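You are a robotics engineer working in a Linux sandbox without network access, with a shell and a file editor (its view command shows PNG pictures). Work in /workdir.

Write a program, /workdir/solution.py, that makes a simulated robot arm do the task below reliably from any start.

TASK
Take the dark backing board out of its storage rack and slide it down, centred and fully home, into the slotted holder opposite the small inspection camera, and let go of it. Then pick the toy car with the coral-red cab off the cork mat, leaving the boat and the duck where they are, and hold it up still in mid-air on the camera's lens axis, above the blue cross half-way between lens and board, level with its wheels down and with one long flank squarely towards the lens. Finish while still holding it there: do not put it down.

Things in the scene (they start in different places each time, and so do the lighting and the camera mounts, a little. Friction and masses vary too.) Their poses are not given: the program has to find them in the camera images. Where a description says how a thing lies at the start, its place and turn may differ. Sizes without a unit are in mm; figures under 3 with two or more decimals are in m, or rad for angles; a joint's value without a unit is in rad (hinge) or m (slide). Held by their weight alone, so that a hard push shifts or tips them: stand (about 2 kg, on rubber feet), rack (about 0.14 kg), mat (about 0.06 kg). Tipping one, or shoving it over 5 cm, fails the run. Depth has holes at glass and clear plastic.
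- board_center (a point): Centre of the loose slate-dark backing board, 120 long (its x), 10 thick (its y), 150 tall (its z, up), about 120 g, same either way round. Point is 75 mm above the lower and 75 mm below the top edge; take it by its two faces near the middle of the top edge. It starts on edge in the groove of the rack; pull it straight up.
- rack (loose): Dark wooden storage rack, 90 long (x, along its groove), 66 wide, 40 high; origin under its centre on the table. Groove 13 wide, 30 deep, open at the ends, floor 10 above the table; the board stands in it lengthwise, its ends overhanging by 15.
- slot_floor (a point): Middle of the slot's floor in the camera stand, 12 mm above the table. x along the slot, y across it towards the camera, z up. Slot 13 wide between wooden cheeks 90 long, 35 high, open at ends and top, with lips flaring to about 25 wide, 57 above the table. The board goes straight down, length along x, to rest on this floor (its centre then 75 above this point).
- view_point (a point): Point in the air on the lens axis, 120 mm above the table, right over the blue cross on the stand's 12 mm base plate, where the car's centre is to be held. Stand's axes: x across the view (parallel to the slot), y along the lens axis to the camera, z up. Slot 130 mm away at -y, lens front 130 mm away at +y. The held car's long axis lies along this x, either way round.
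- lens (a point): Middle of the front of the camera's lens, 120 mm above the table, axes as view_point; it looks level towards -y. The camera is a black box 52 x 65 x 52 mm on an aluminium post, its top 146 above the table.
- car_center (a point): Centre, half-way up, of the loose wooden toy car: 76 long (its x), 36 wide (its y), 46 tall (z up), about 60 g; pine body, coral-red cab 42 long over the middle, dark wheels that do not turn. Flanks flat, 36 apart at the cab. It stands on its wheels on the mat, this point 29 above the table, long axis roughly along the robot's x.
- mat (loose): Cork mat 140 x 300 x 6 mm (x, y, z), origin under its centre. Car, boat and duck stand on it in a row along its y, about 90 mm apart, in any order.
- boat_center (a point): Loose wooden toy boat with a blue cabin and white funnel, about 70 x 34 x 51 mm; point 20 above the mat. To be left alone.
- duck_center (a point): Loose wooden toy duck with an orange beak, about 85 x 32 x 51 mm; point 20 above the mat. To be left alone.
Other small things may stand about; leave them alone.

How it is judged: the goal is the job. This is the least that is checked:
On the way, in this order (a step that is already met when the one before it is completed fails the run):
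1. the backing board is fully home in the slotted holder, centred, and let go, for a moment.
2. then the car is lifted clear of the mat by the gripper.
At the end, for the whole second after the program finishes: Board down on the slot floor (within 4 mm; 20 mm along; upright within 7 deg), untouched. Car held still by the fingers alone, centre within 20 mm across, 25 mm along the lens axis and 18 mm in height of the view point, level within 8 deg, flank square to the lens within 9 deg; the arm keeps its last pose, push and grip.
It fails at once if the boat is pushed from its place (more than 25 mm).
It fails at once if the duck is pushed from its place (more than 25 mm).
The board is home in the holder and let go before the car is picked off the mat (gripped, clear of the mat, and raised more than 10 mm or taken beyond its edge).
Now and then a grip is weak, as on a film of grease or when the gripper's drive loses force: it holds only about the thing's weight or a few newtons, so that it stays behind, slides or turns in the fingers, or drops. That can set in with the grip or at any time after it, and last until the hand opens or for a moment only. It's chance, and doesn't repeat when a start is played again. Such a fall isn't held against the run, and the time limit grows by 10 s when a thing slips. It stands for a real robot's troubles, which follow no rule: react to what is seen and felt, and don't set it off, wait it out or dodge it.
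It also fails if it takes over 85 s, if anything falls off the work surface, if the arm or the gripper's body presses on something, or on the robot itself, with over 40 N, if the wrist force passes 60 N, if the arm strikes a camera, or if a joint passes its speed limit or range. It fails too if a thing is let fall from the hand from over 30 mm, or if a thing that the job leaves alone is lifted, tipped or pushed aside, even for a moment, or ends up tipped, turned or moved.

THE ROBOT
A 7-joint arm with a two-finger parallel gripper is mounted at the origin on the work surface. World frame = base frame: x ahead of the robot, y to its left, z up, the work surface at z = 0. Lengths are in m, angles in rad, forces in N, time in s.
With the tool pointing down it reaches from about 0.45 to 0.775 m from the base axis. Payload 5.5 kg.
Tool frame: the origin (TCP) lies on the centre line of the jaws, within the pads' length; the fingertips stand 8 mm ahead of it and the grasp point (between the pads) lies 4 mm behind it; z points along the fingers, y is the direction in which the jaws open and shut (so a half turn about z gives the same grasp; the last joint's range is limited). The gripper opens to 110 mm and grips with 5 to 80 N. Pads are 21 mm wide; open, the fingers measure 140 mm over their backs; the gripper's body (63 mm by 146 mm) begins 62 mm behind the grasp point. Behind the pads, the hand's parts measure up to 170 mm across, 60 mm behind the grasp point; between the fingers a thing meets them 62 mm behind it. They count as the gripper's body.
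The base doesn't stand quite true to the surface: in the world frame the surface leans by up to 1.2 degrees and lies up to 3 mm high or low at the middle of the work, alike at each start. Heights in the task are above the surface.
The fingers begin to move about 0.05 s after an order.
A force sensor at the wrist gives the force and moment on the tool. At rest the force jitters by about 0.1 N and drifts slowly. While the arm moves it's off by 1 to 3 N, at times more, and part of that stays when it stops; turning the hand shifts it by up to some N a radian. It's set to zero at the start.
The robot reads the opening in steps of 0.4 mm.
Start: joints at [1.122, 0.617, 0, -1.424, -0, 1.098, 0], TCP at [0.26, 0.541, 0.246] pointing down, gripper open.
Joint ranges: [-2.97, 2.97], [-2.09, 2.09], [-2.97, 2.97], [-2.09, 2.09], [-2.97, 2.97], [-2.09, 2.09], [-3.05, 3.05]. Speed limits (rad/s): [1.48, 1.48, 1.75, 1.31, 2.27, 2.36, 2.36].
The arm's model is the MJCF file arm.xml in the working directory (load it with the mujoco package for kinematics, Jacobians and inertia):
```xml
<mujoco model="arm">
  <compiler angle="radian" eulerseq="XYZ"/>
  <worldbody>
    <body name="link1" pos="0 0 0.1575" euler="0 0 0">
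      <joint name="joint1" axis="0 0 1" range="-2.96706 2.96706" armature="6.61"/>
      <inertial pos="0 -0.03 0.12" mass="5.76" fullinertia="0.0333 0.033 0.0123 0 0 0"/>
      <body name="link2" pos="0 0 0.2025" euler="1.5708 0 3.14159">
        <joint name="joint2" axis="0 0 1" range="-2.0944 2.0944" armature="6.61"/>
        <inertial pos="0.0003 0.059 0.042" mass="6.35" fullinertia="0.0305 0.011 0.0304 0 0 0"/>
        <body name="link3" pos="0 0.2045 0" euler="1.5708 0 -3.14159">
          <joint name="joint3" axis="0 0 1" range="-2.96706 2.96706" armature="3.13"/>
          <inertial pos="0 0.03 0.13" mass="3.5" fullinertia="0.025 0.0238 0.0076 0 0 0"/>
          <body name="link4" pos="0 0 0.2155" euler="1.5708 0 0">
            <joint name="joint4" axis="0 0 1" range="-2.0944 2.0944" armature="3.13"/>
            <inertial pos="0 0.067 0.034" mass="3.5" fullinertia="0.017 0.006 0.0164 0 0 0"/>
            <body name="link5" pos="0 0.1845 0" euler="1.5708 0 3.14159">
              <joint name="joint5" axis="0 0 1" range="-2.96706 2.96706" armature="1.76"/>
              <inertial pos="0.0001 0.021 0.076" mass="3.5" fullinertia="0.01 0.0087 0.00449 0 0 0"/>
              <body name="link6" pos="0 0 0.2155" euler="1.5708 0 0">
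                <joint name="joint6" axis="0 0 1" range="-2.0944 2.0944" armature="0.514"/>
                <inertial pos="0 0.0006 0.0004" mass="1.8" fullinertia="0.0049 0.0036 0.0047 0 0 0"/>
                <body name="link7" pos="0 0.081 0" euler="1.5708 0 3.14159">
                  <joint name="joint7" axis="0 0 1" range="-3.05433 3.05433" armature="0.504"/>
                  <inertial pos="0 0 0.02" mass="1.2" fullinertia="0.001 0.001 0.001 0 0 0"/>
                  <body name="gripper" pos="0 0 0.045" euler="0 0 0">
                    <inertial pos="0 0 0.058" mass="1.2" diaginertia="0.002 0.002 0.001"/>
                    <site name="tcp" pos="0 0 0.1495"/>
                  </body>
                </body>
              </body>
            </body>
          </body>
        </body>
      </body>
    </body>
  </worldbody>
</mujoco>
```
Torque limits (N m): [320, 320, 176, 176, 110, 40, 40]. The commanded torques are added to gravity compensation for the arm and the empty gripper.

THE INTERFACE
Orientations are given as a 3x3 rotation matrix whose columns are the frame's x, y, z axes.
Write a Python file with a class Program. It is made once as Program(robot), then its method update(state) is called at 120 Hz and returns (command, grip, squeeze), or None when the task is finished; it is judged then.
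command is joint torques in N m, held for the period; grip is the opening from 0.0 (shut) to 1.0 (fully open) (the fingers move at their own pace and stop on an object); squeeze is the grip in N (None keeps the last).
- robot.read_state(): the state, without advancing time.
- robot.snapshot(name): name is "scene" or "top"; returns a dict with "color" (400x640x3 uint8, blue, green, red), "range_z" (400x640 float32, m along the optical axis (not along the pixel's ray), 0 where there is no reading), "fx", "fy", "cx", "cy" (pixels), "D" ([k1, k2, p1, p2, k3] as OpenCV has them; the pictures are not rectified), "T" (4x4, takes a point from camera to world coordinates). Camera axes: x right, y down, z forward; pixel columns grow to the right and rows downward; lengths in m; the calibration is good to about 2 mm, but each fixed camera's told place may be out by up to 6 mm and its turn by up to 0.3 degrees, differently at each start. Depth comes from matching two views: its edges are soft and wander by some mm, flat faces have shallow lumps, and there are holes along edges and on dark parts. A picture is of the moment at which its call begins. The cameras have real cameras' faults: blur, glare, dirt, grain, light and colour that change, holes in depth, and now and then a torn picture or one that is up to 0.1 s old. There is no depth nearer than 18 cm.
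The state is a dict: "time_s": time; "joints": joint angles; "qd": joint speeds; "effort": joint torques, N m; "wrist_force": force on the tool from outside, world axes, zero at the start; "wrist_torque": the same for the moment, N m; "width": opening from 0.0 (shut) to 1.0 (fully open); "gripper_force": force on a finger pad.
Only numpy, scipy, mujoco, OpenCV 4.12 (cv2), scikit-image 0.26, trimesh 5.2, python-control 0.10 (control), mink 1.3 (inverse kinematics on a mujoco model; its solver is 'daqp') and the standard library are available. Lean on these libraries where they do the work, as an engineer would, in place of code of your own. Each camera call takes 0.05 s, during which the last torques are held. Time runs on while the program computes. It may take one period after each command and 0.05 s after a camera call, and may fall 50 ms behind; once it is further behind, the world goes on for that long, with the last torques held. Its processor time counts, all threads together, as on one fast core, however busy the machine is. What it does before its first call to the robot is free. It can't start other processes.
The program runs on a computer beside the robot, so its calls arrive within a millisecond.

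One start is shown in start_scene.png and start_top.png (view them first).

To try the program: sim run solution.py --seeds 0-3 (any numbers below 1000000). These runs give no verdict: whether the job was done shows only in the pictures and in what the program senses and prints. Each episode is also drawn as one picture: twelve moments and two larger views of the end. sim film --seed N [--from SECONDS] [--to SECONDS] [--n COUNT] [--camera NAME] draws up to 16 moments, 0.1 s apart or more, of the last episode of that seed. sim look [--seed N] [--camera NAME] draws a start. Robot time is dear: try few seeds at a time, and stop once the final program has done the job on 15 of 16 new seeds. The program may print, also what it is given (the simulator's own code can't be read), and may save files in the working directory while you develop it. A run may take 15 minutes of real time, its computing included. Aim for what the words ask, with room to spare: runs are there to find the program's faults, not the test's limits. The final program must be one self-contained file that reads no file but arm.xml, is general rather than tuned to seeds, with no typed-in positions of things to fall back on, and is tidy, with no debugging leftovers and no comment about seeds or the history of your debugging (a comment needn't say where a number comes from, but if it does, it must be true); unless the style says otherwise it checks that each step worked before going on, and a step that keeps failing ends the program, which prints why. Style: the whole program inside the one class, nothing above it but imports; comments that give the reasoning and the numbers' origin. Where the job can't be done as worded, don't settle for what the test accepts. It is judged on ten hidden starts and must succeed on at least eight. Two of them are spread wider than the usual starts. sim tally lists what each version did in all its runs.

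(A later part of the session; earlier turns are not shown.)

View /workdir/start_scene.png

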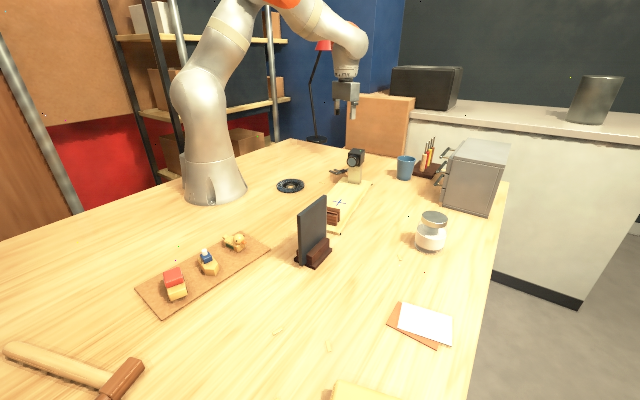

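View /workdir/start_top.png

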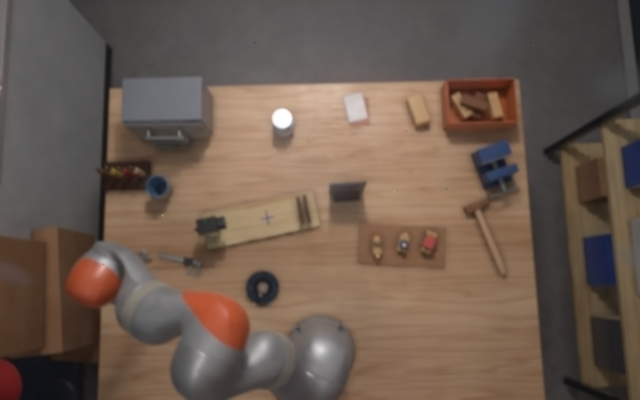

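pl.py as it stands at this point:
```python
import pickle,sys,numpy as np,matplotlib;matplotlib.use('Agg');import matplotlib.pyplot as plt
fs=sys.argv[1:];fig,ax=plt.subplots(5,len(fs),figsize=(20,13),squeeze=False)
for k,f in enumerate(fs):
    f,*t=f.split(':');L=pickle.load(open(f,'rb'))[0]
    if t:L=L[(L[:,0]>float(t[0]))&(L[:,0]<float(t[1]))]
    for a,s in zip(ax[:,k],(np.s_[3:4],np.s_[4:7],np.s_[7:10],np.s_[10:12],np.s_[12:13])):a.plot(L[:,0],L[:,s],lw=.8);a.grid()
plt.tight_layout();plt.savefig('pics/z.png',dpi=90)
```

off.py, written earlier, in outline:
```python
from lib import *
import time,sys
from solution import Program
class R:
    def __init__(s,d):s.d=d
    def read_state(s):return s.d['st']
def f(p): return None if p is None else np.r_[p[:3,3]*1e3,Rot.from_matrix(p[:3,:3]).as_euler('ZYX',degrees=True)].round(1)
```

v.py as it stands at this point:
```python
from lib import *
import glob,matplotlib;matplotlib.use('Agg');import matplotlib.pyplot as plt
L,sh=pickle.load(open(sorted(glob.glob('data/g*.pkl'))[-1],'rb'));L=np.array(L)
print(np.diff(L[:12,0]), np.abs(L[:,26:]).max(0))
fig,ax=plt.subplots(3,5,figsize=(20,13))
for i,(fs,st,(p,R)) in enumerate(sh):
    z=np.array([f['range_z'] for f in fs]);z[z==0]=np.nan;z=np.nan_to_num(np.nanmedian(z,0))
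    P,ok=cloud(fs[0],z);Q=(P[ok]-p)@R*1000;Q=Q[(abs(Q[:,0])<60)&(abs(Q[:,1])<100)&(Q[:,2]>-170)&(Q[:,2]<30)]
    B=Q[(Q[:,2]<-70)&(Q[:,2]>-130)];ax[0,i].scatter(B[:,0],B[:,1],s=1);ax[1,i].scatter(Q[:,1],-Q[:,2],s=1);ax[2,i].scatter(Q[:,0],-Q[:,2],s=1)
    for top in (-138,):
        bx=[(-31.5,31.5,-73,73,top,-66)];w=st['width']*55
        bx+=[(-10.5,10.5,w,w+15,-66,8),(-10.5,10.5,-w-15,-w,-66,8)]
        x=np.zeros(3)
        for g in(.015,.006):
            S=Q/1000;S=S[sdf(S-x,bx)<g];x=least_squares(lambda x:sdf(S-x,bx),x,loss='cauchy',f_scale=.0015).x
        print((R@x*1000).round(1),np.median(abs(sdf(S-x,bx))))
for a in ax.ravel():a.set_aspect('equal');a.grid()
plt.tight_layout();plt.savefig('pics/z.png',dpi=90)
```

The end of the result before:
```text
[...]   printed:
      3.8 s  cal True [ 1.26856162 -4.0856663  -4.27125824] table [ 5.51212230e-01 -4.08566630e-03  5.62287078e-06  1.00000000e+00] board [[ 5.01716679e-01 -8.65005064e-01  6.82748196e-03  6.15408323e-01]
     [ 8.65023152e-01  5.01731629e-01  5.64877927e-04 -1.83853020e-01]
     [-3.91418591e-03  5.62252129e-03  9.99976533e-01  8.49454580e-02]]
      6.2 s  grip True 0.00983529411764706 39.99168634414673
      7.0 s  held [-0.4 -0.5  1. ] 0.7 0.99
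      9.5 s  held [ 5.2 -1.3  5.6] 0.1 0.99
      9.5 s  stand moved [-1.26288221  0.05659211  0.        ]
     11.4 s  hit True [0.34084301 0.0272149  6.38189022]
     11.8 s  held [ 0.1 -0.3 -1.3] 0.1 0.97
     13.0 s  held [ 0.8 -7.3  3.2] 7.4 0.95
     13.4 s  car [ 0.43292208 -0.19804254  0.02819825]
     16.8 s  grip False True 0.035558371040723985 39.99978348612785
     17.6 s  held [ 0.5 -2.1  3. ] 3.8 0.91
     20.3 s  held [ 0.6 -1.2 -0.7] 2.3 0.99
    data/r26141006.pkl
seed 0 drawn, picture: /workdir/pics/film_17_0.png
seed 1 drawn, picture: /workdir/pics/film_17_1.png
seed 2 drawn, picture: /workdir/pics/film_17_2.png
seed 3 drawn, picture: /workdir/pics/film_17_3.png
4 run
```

```bash
cd /workdir; python pl.py data/r26158456.pkl:5:22 data/r26140492.pkl:5:22
```

View /workdir/pics/z.png

View /workdir/pics/film_17_0.png

View /workdir/pics/film_17_2.png

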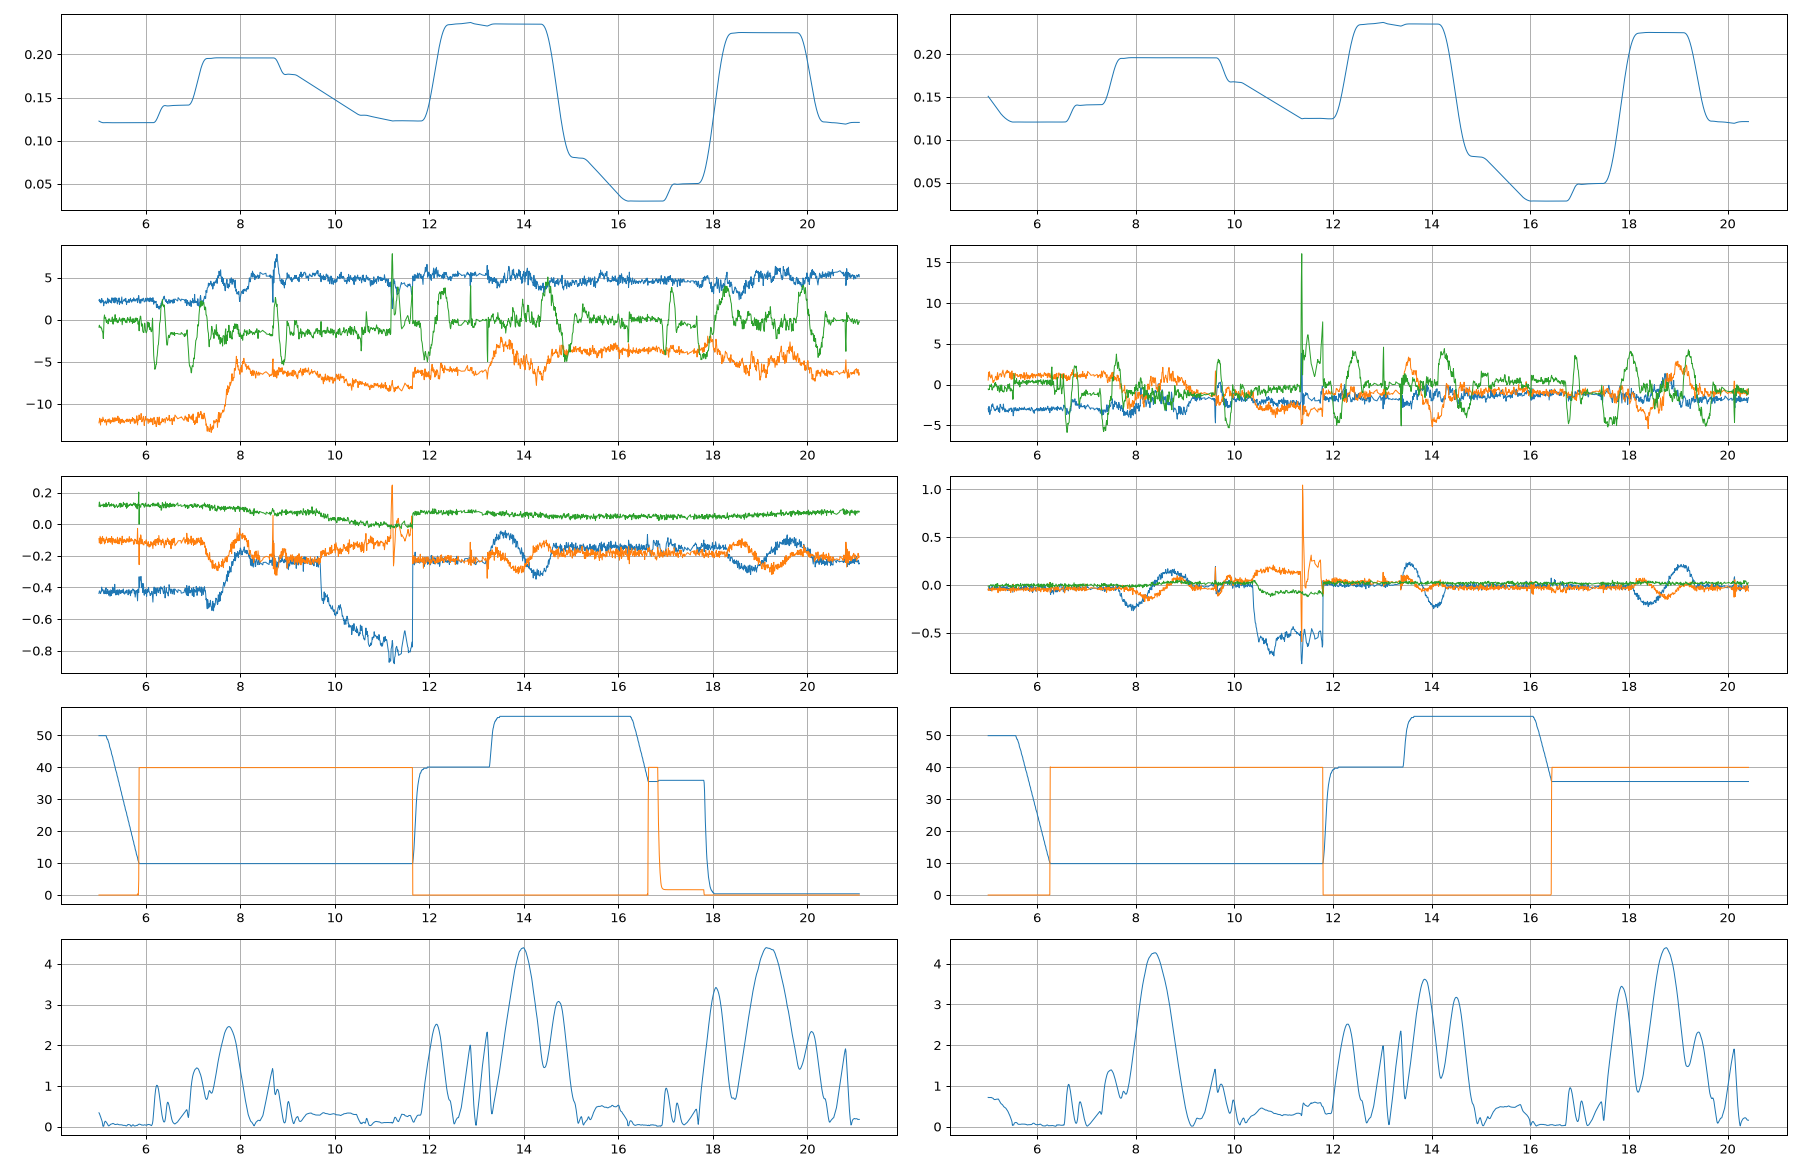

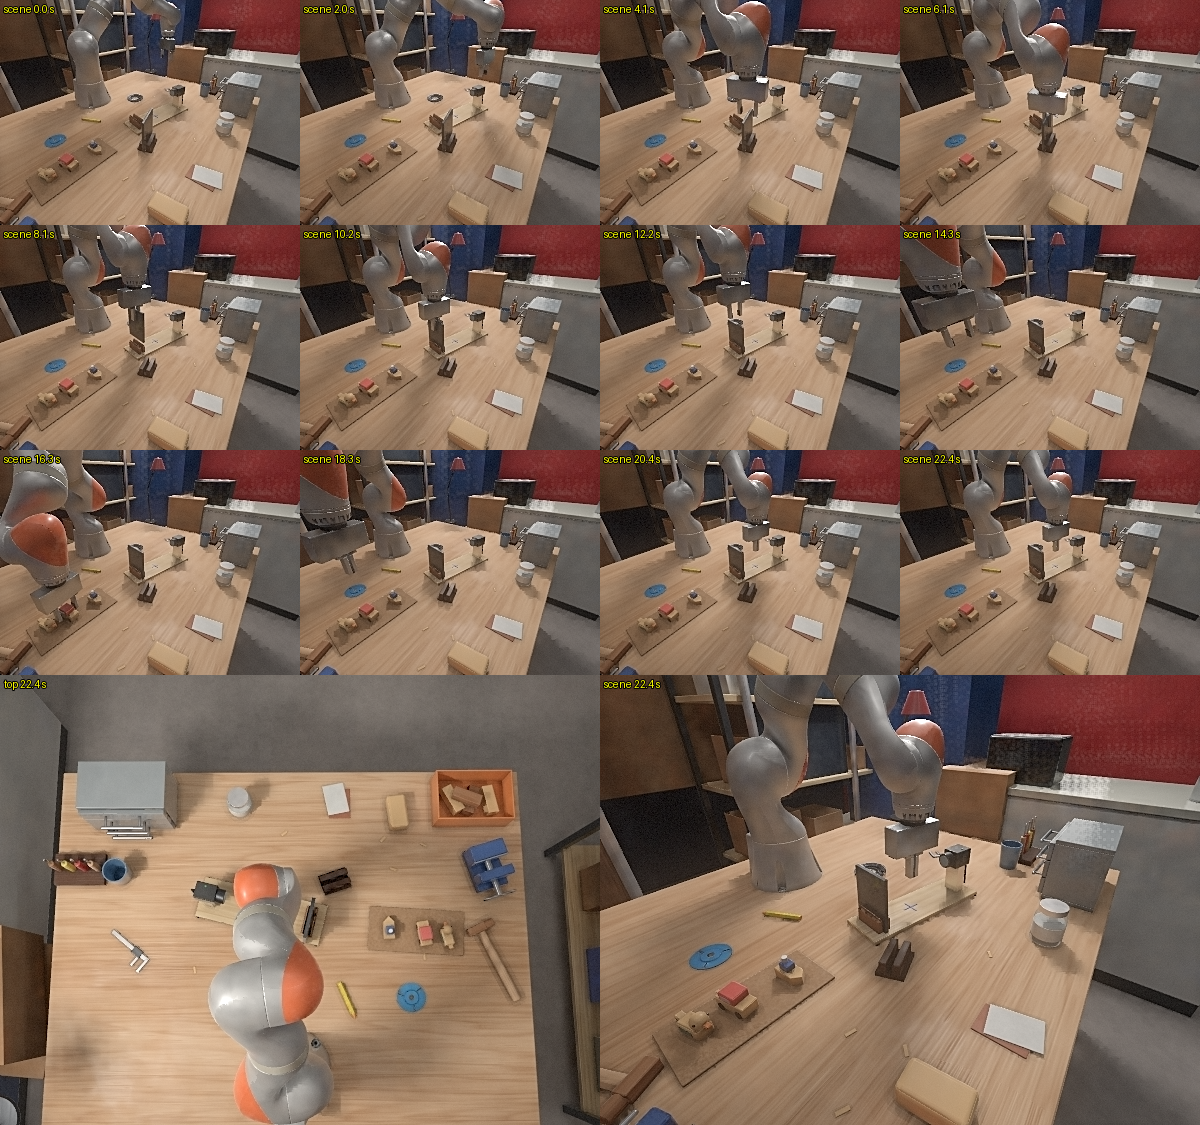

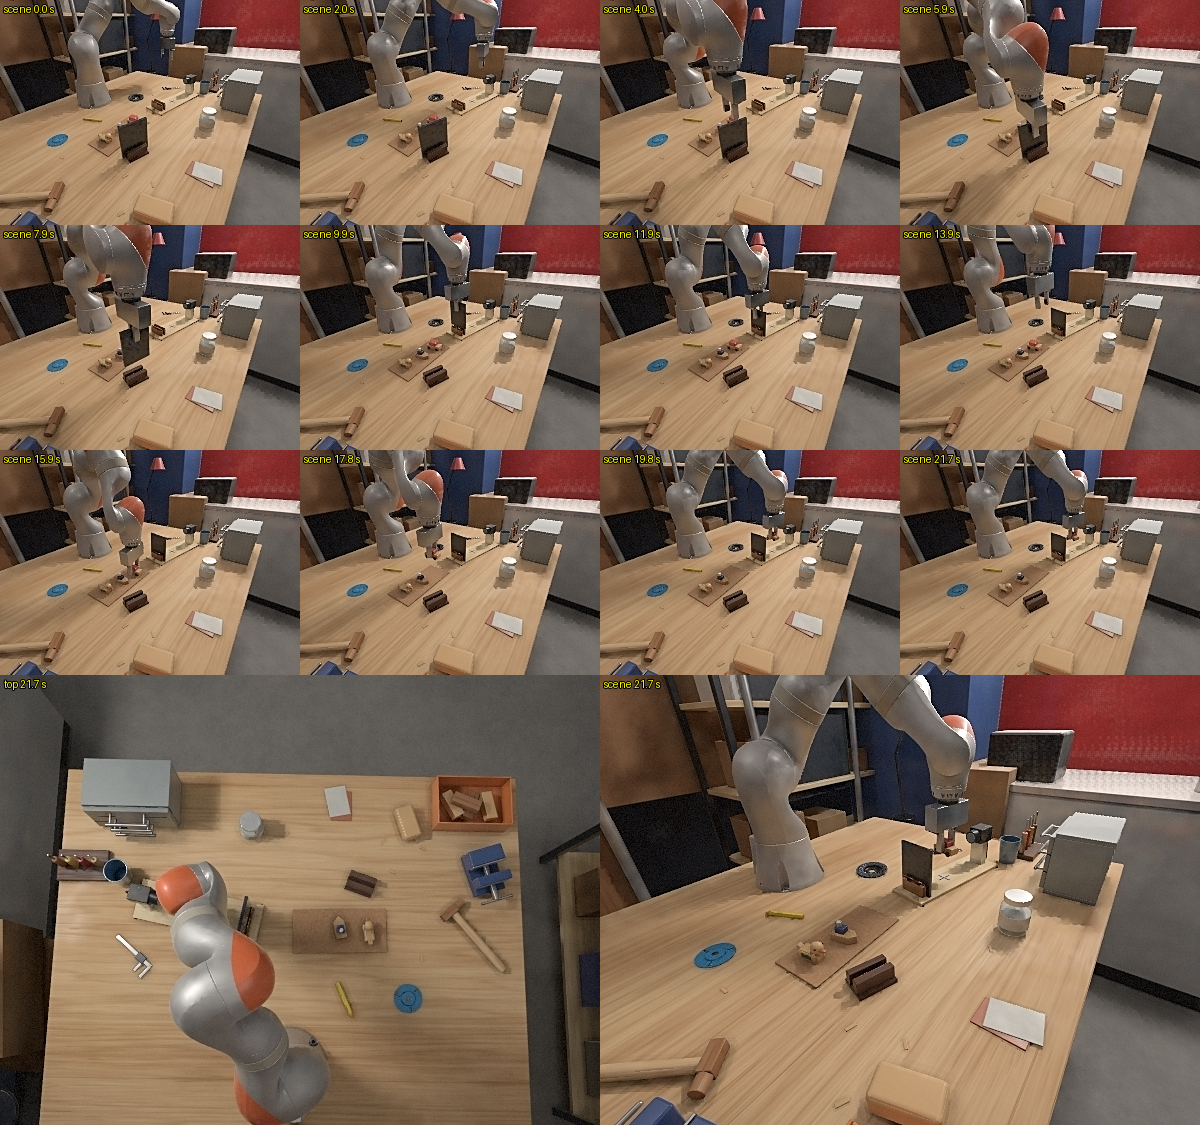

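```bash
cd /workdir; cat > v.py <<'E'
from off import *
import matplotlib;matplotlib.use('Agg');import matplotlib.pyplot as plt
def replay(fn):
    L,V,stand=pickle.load(open(fn,'rb'));p=Program(R({'st':V[0][3]}));p.stand=stand;out=[]
    for t,name,shots,st,tab in V:
        out.append((t,p.make_view(name,shots),st,tab,shots))
    return p,out
if __name__=='__main__':
  fig,ax=plt.subplots(4,6,figsize=(20,16));rows=[]
  for r,fn in enumerate(('26158456','26147485','26140492','26141006')):
    p,V=replay(f'data/r{fn}.pkl');ims=[]
    for c,k in enumerate((4,5,6)):
        t,v,st,tab,sh=V[k];P=p.local(v['points'],p.stand)*1e3;m=(abs(P[:,0])<80)&(abs(P[:,1])<50)&(P[:,2]<270);P=P[m]
        ax[r,2*c].scatter(P[:,1],P[:,2],s=1);Q=P[abs(P[:,1])<20];ax[r,2*c+1].scatter(Q[:,0],Q[:,2],s=2,c=Q[:,1])
        q=p.local((p.stand@[0,0,.13,1])[:3],v['pose'])@v['matrix'].T;u,w=(q[:2]/q[2]).astype(int)
        ims.append(np.median([s['color'] for s in sh],0).astype('u1')[w-55:w+55,u-40:u+40])
    rows.append(np.hstack(ims))
  for a in ax.ravel():a.grid()
  plt.tight_layout();plt.savefig('pics/z.png',dpi=90)
  cv2.imwrite('pics/y.png',cv2.resize(np.vstack([np.hstack(rows[:2]),np.hstack(rows[2:])]),None,fx=4,fy=4,interpolation=cv2.INTER_CUBIC))
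E
python v.py
```

View /workdir/pics/z.png

View /workdir/pics/y.png

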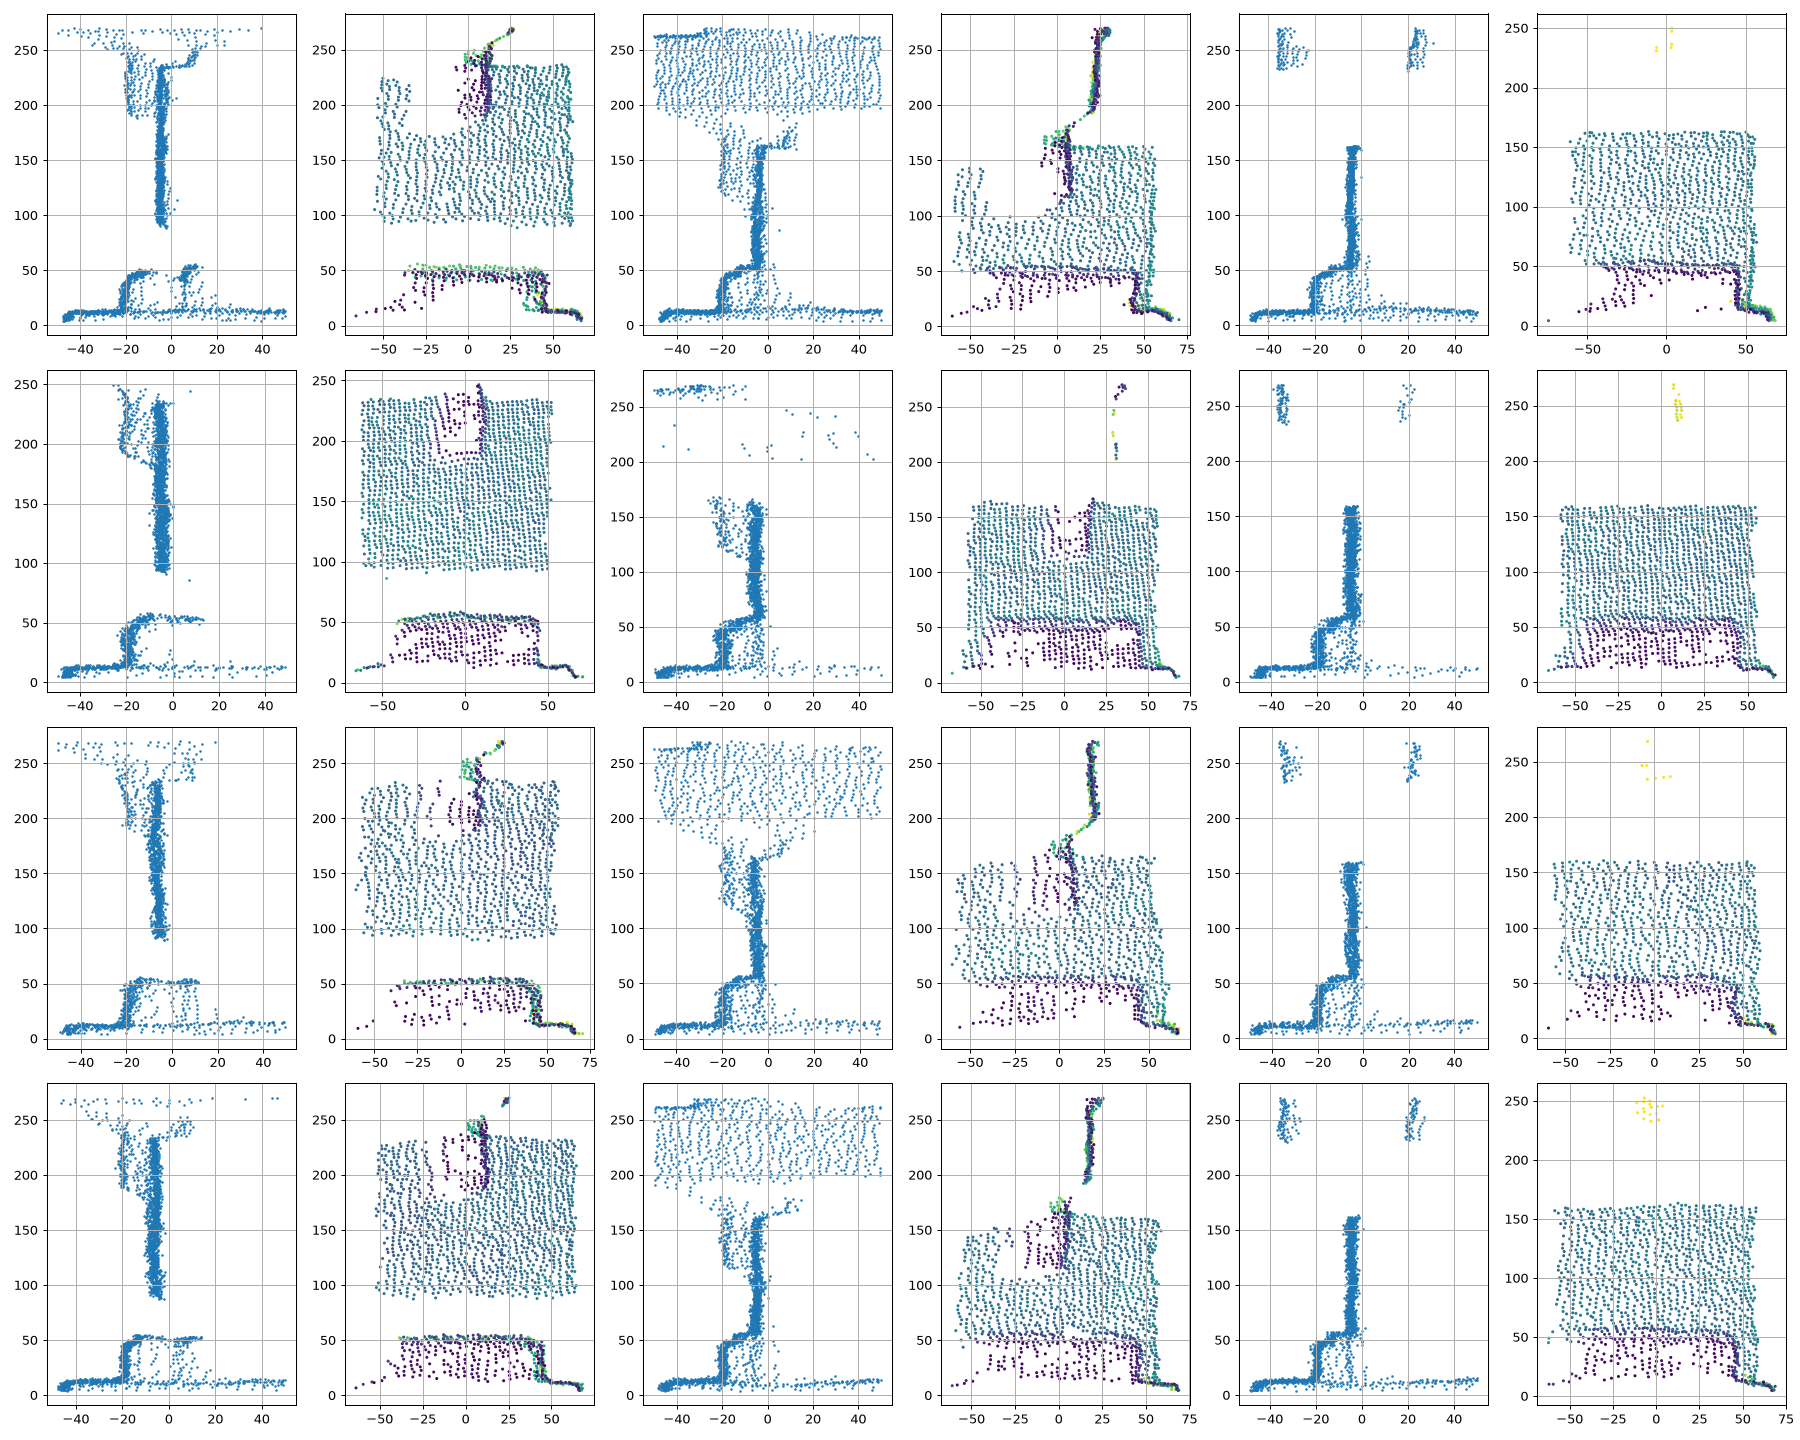

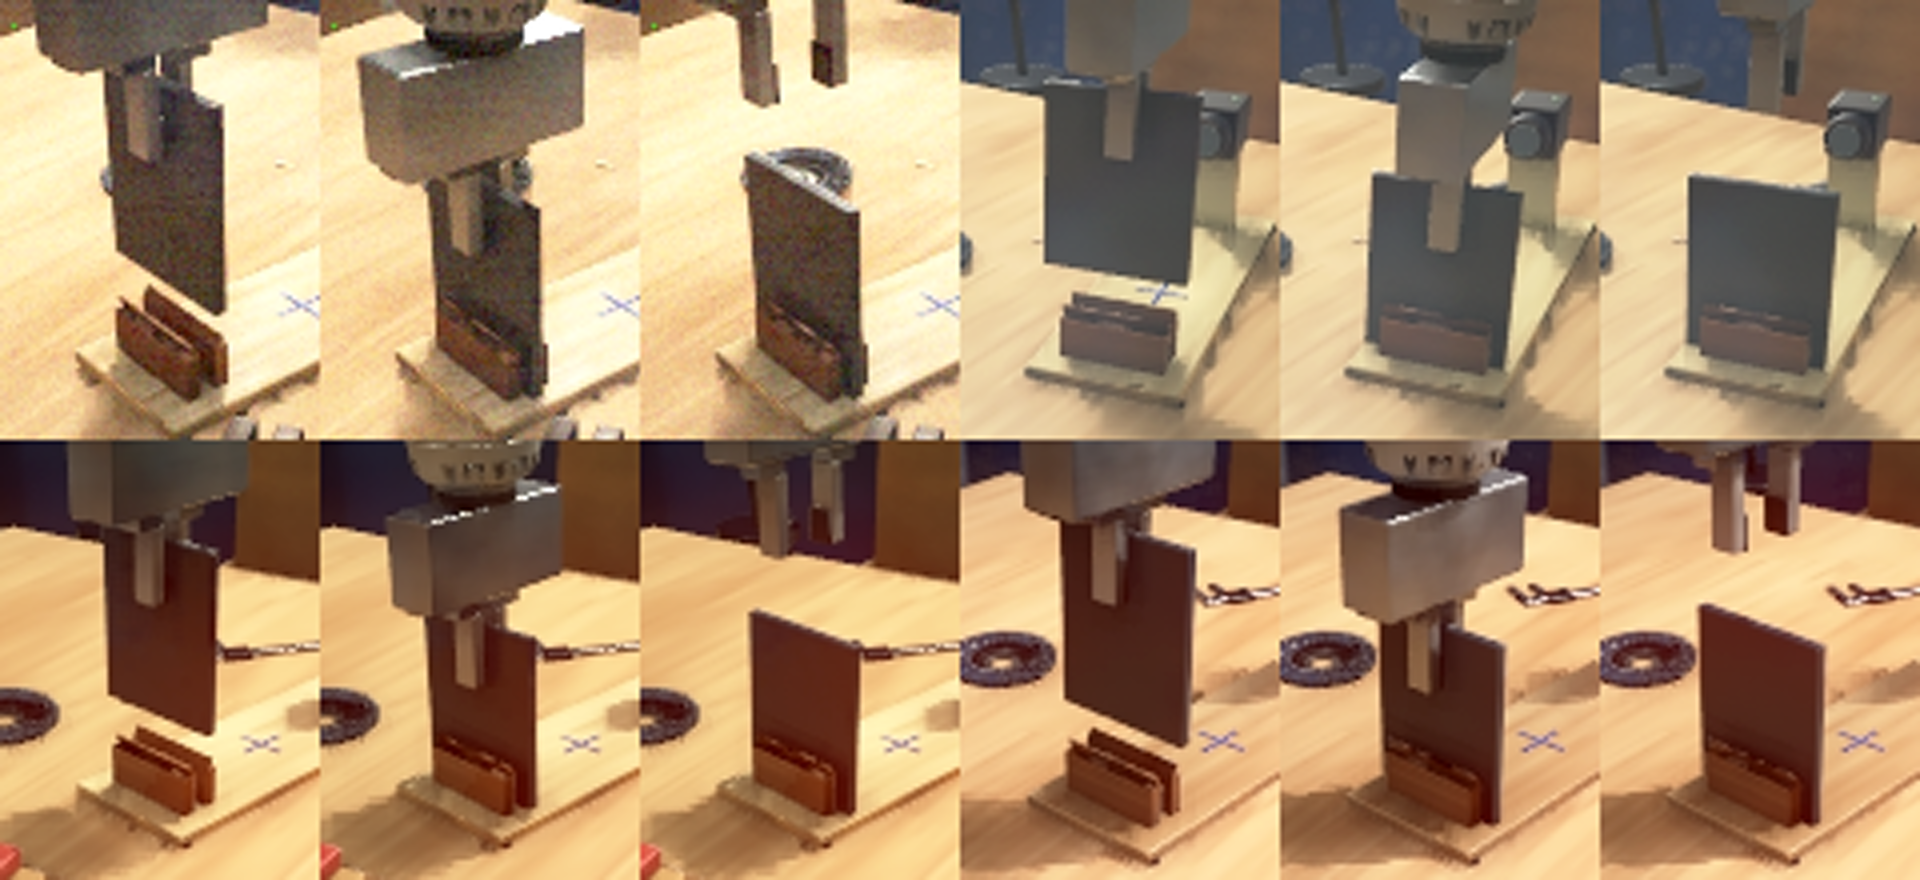

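```bash
cd /workdir; cat > v3.py <<'E'
from v import *
fig,ax=plt.subplots(4,4,figsize=(20,14));rows=[]
for r,fn in enumerate(('26158456','26147485','26140492','26141006')):
    p,V=replay(f'data/r{fn}.pkl');ims=[]
    for c,k in enumerate((8,9)):
        t,v,st,tab,sh=V[k];p.state=st;p.table=tab;T=p.tool();P=p.local(v['points'],T)*[1e3,1e3,-1e3];m=(abs(P[:,0])<60)&(abs(P[:,1])<40)&(abs(P[:,2])<45);P=P[m];C=v['colour'][m][:,::-1]/255
        ax[r,2*c].scatter(P[:,0],P[:,2],s=25,c=C);ax[r,2*c+1].scatter(P[:,0],P[:,1],s=25,c=C)
        q=p.local(T[:3,3],v['pose'])@v['matrix'].T;u,w=(q[:2]/q[2]).astype(int)
        ims.append(np.median([s['color'] for s in sh],0).astype('u1')[w-30:w+30,u-30:u+30])
    rows.append(np.hstack(ims))
for a in ax.ravel():a.grid();a.set_aspect('equal')
plt.tight_layout();plt.savefig('pics/z.png',dpi=90)
cv2.imwrite('pics/y.png',cv2.resize(np.vstack([np.hstack(rows[:2]),np.hstack(rows[2:])]),None,fx=7,fy=7,interpolation=cv2.INTER_CUBIC))
E
python v3.py
```

View /workdir/pics/z.png

View /workdir/pics/y.png

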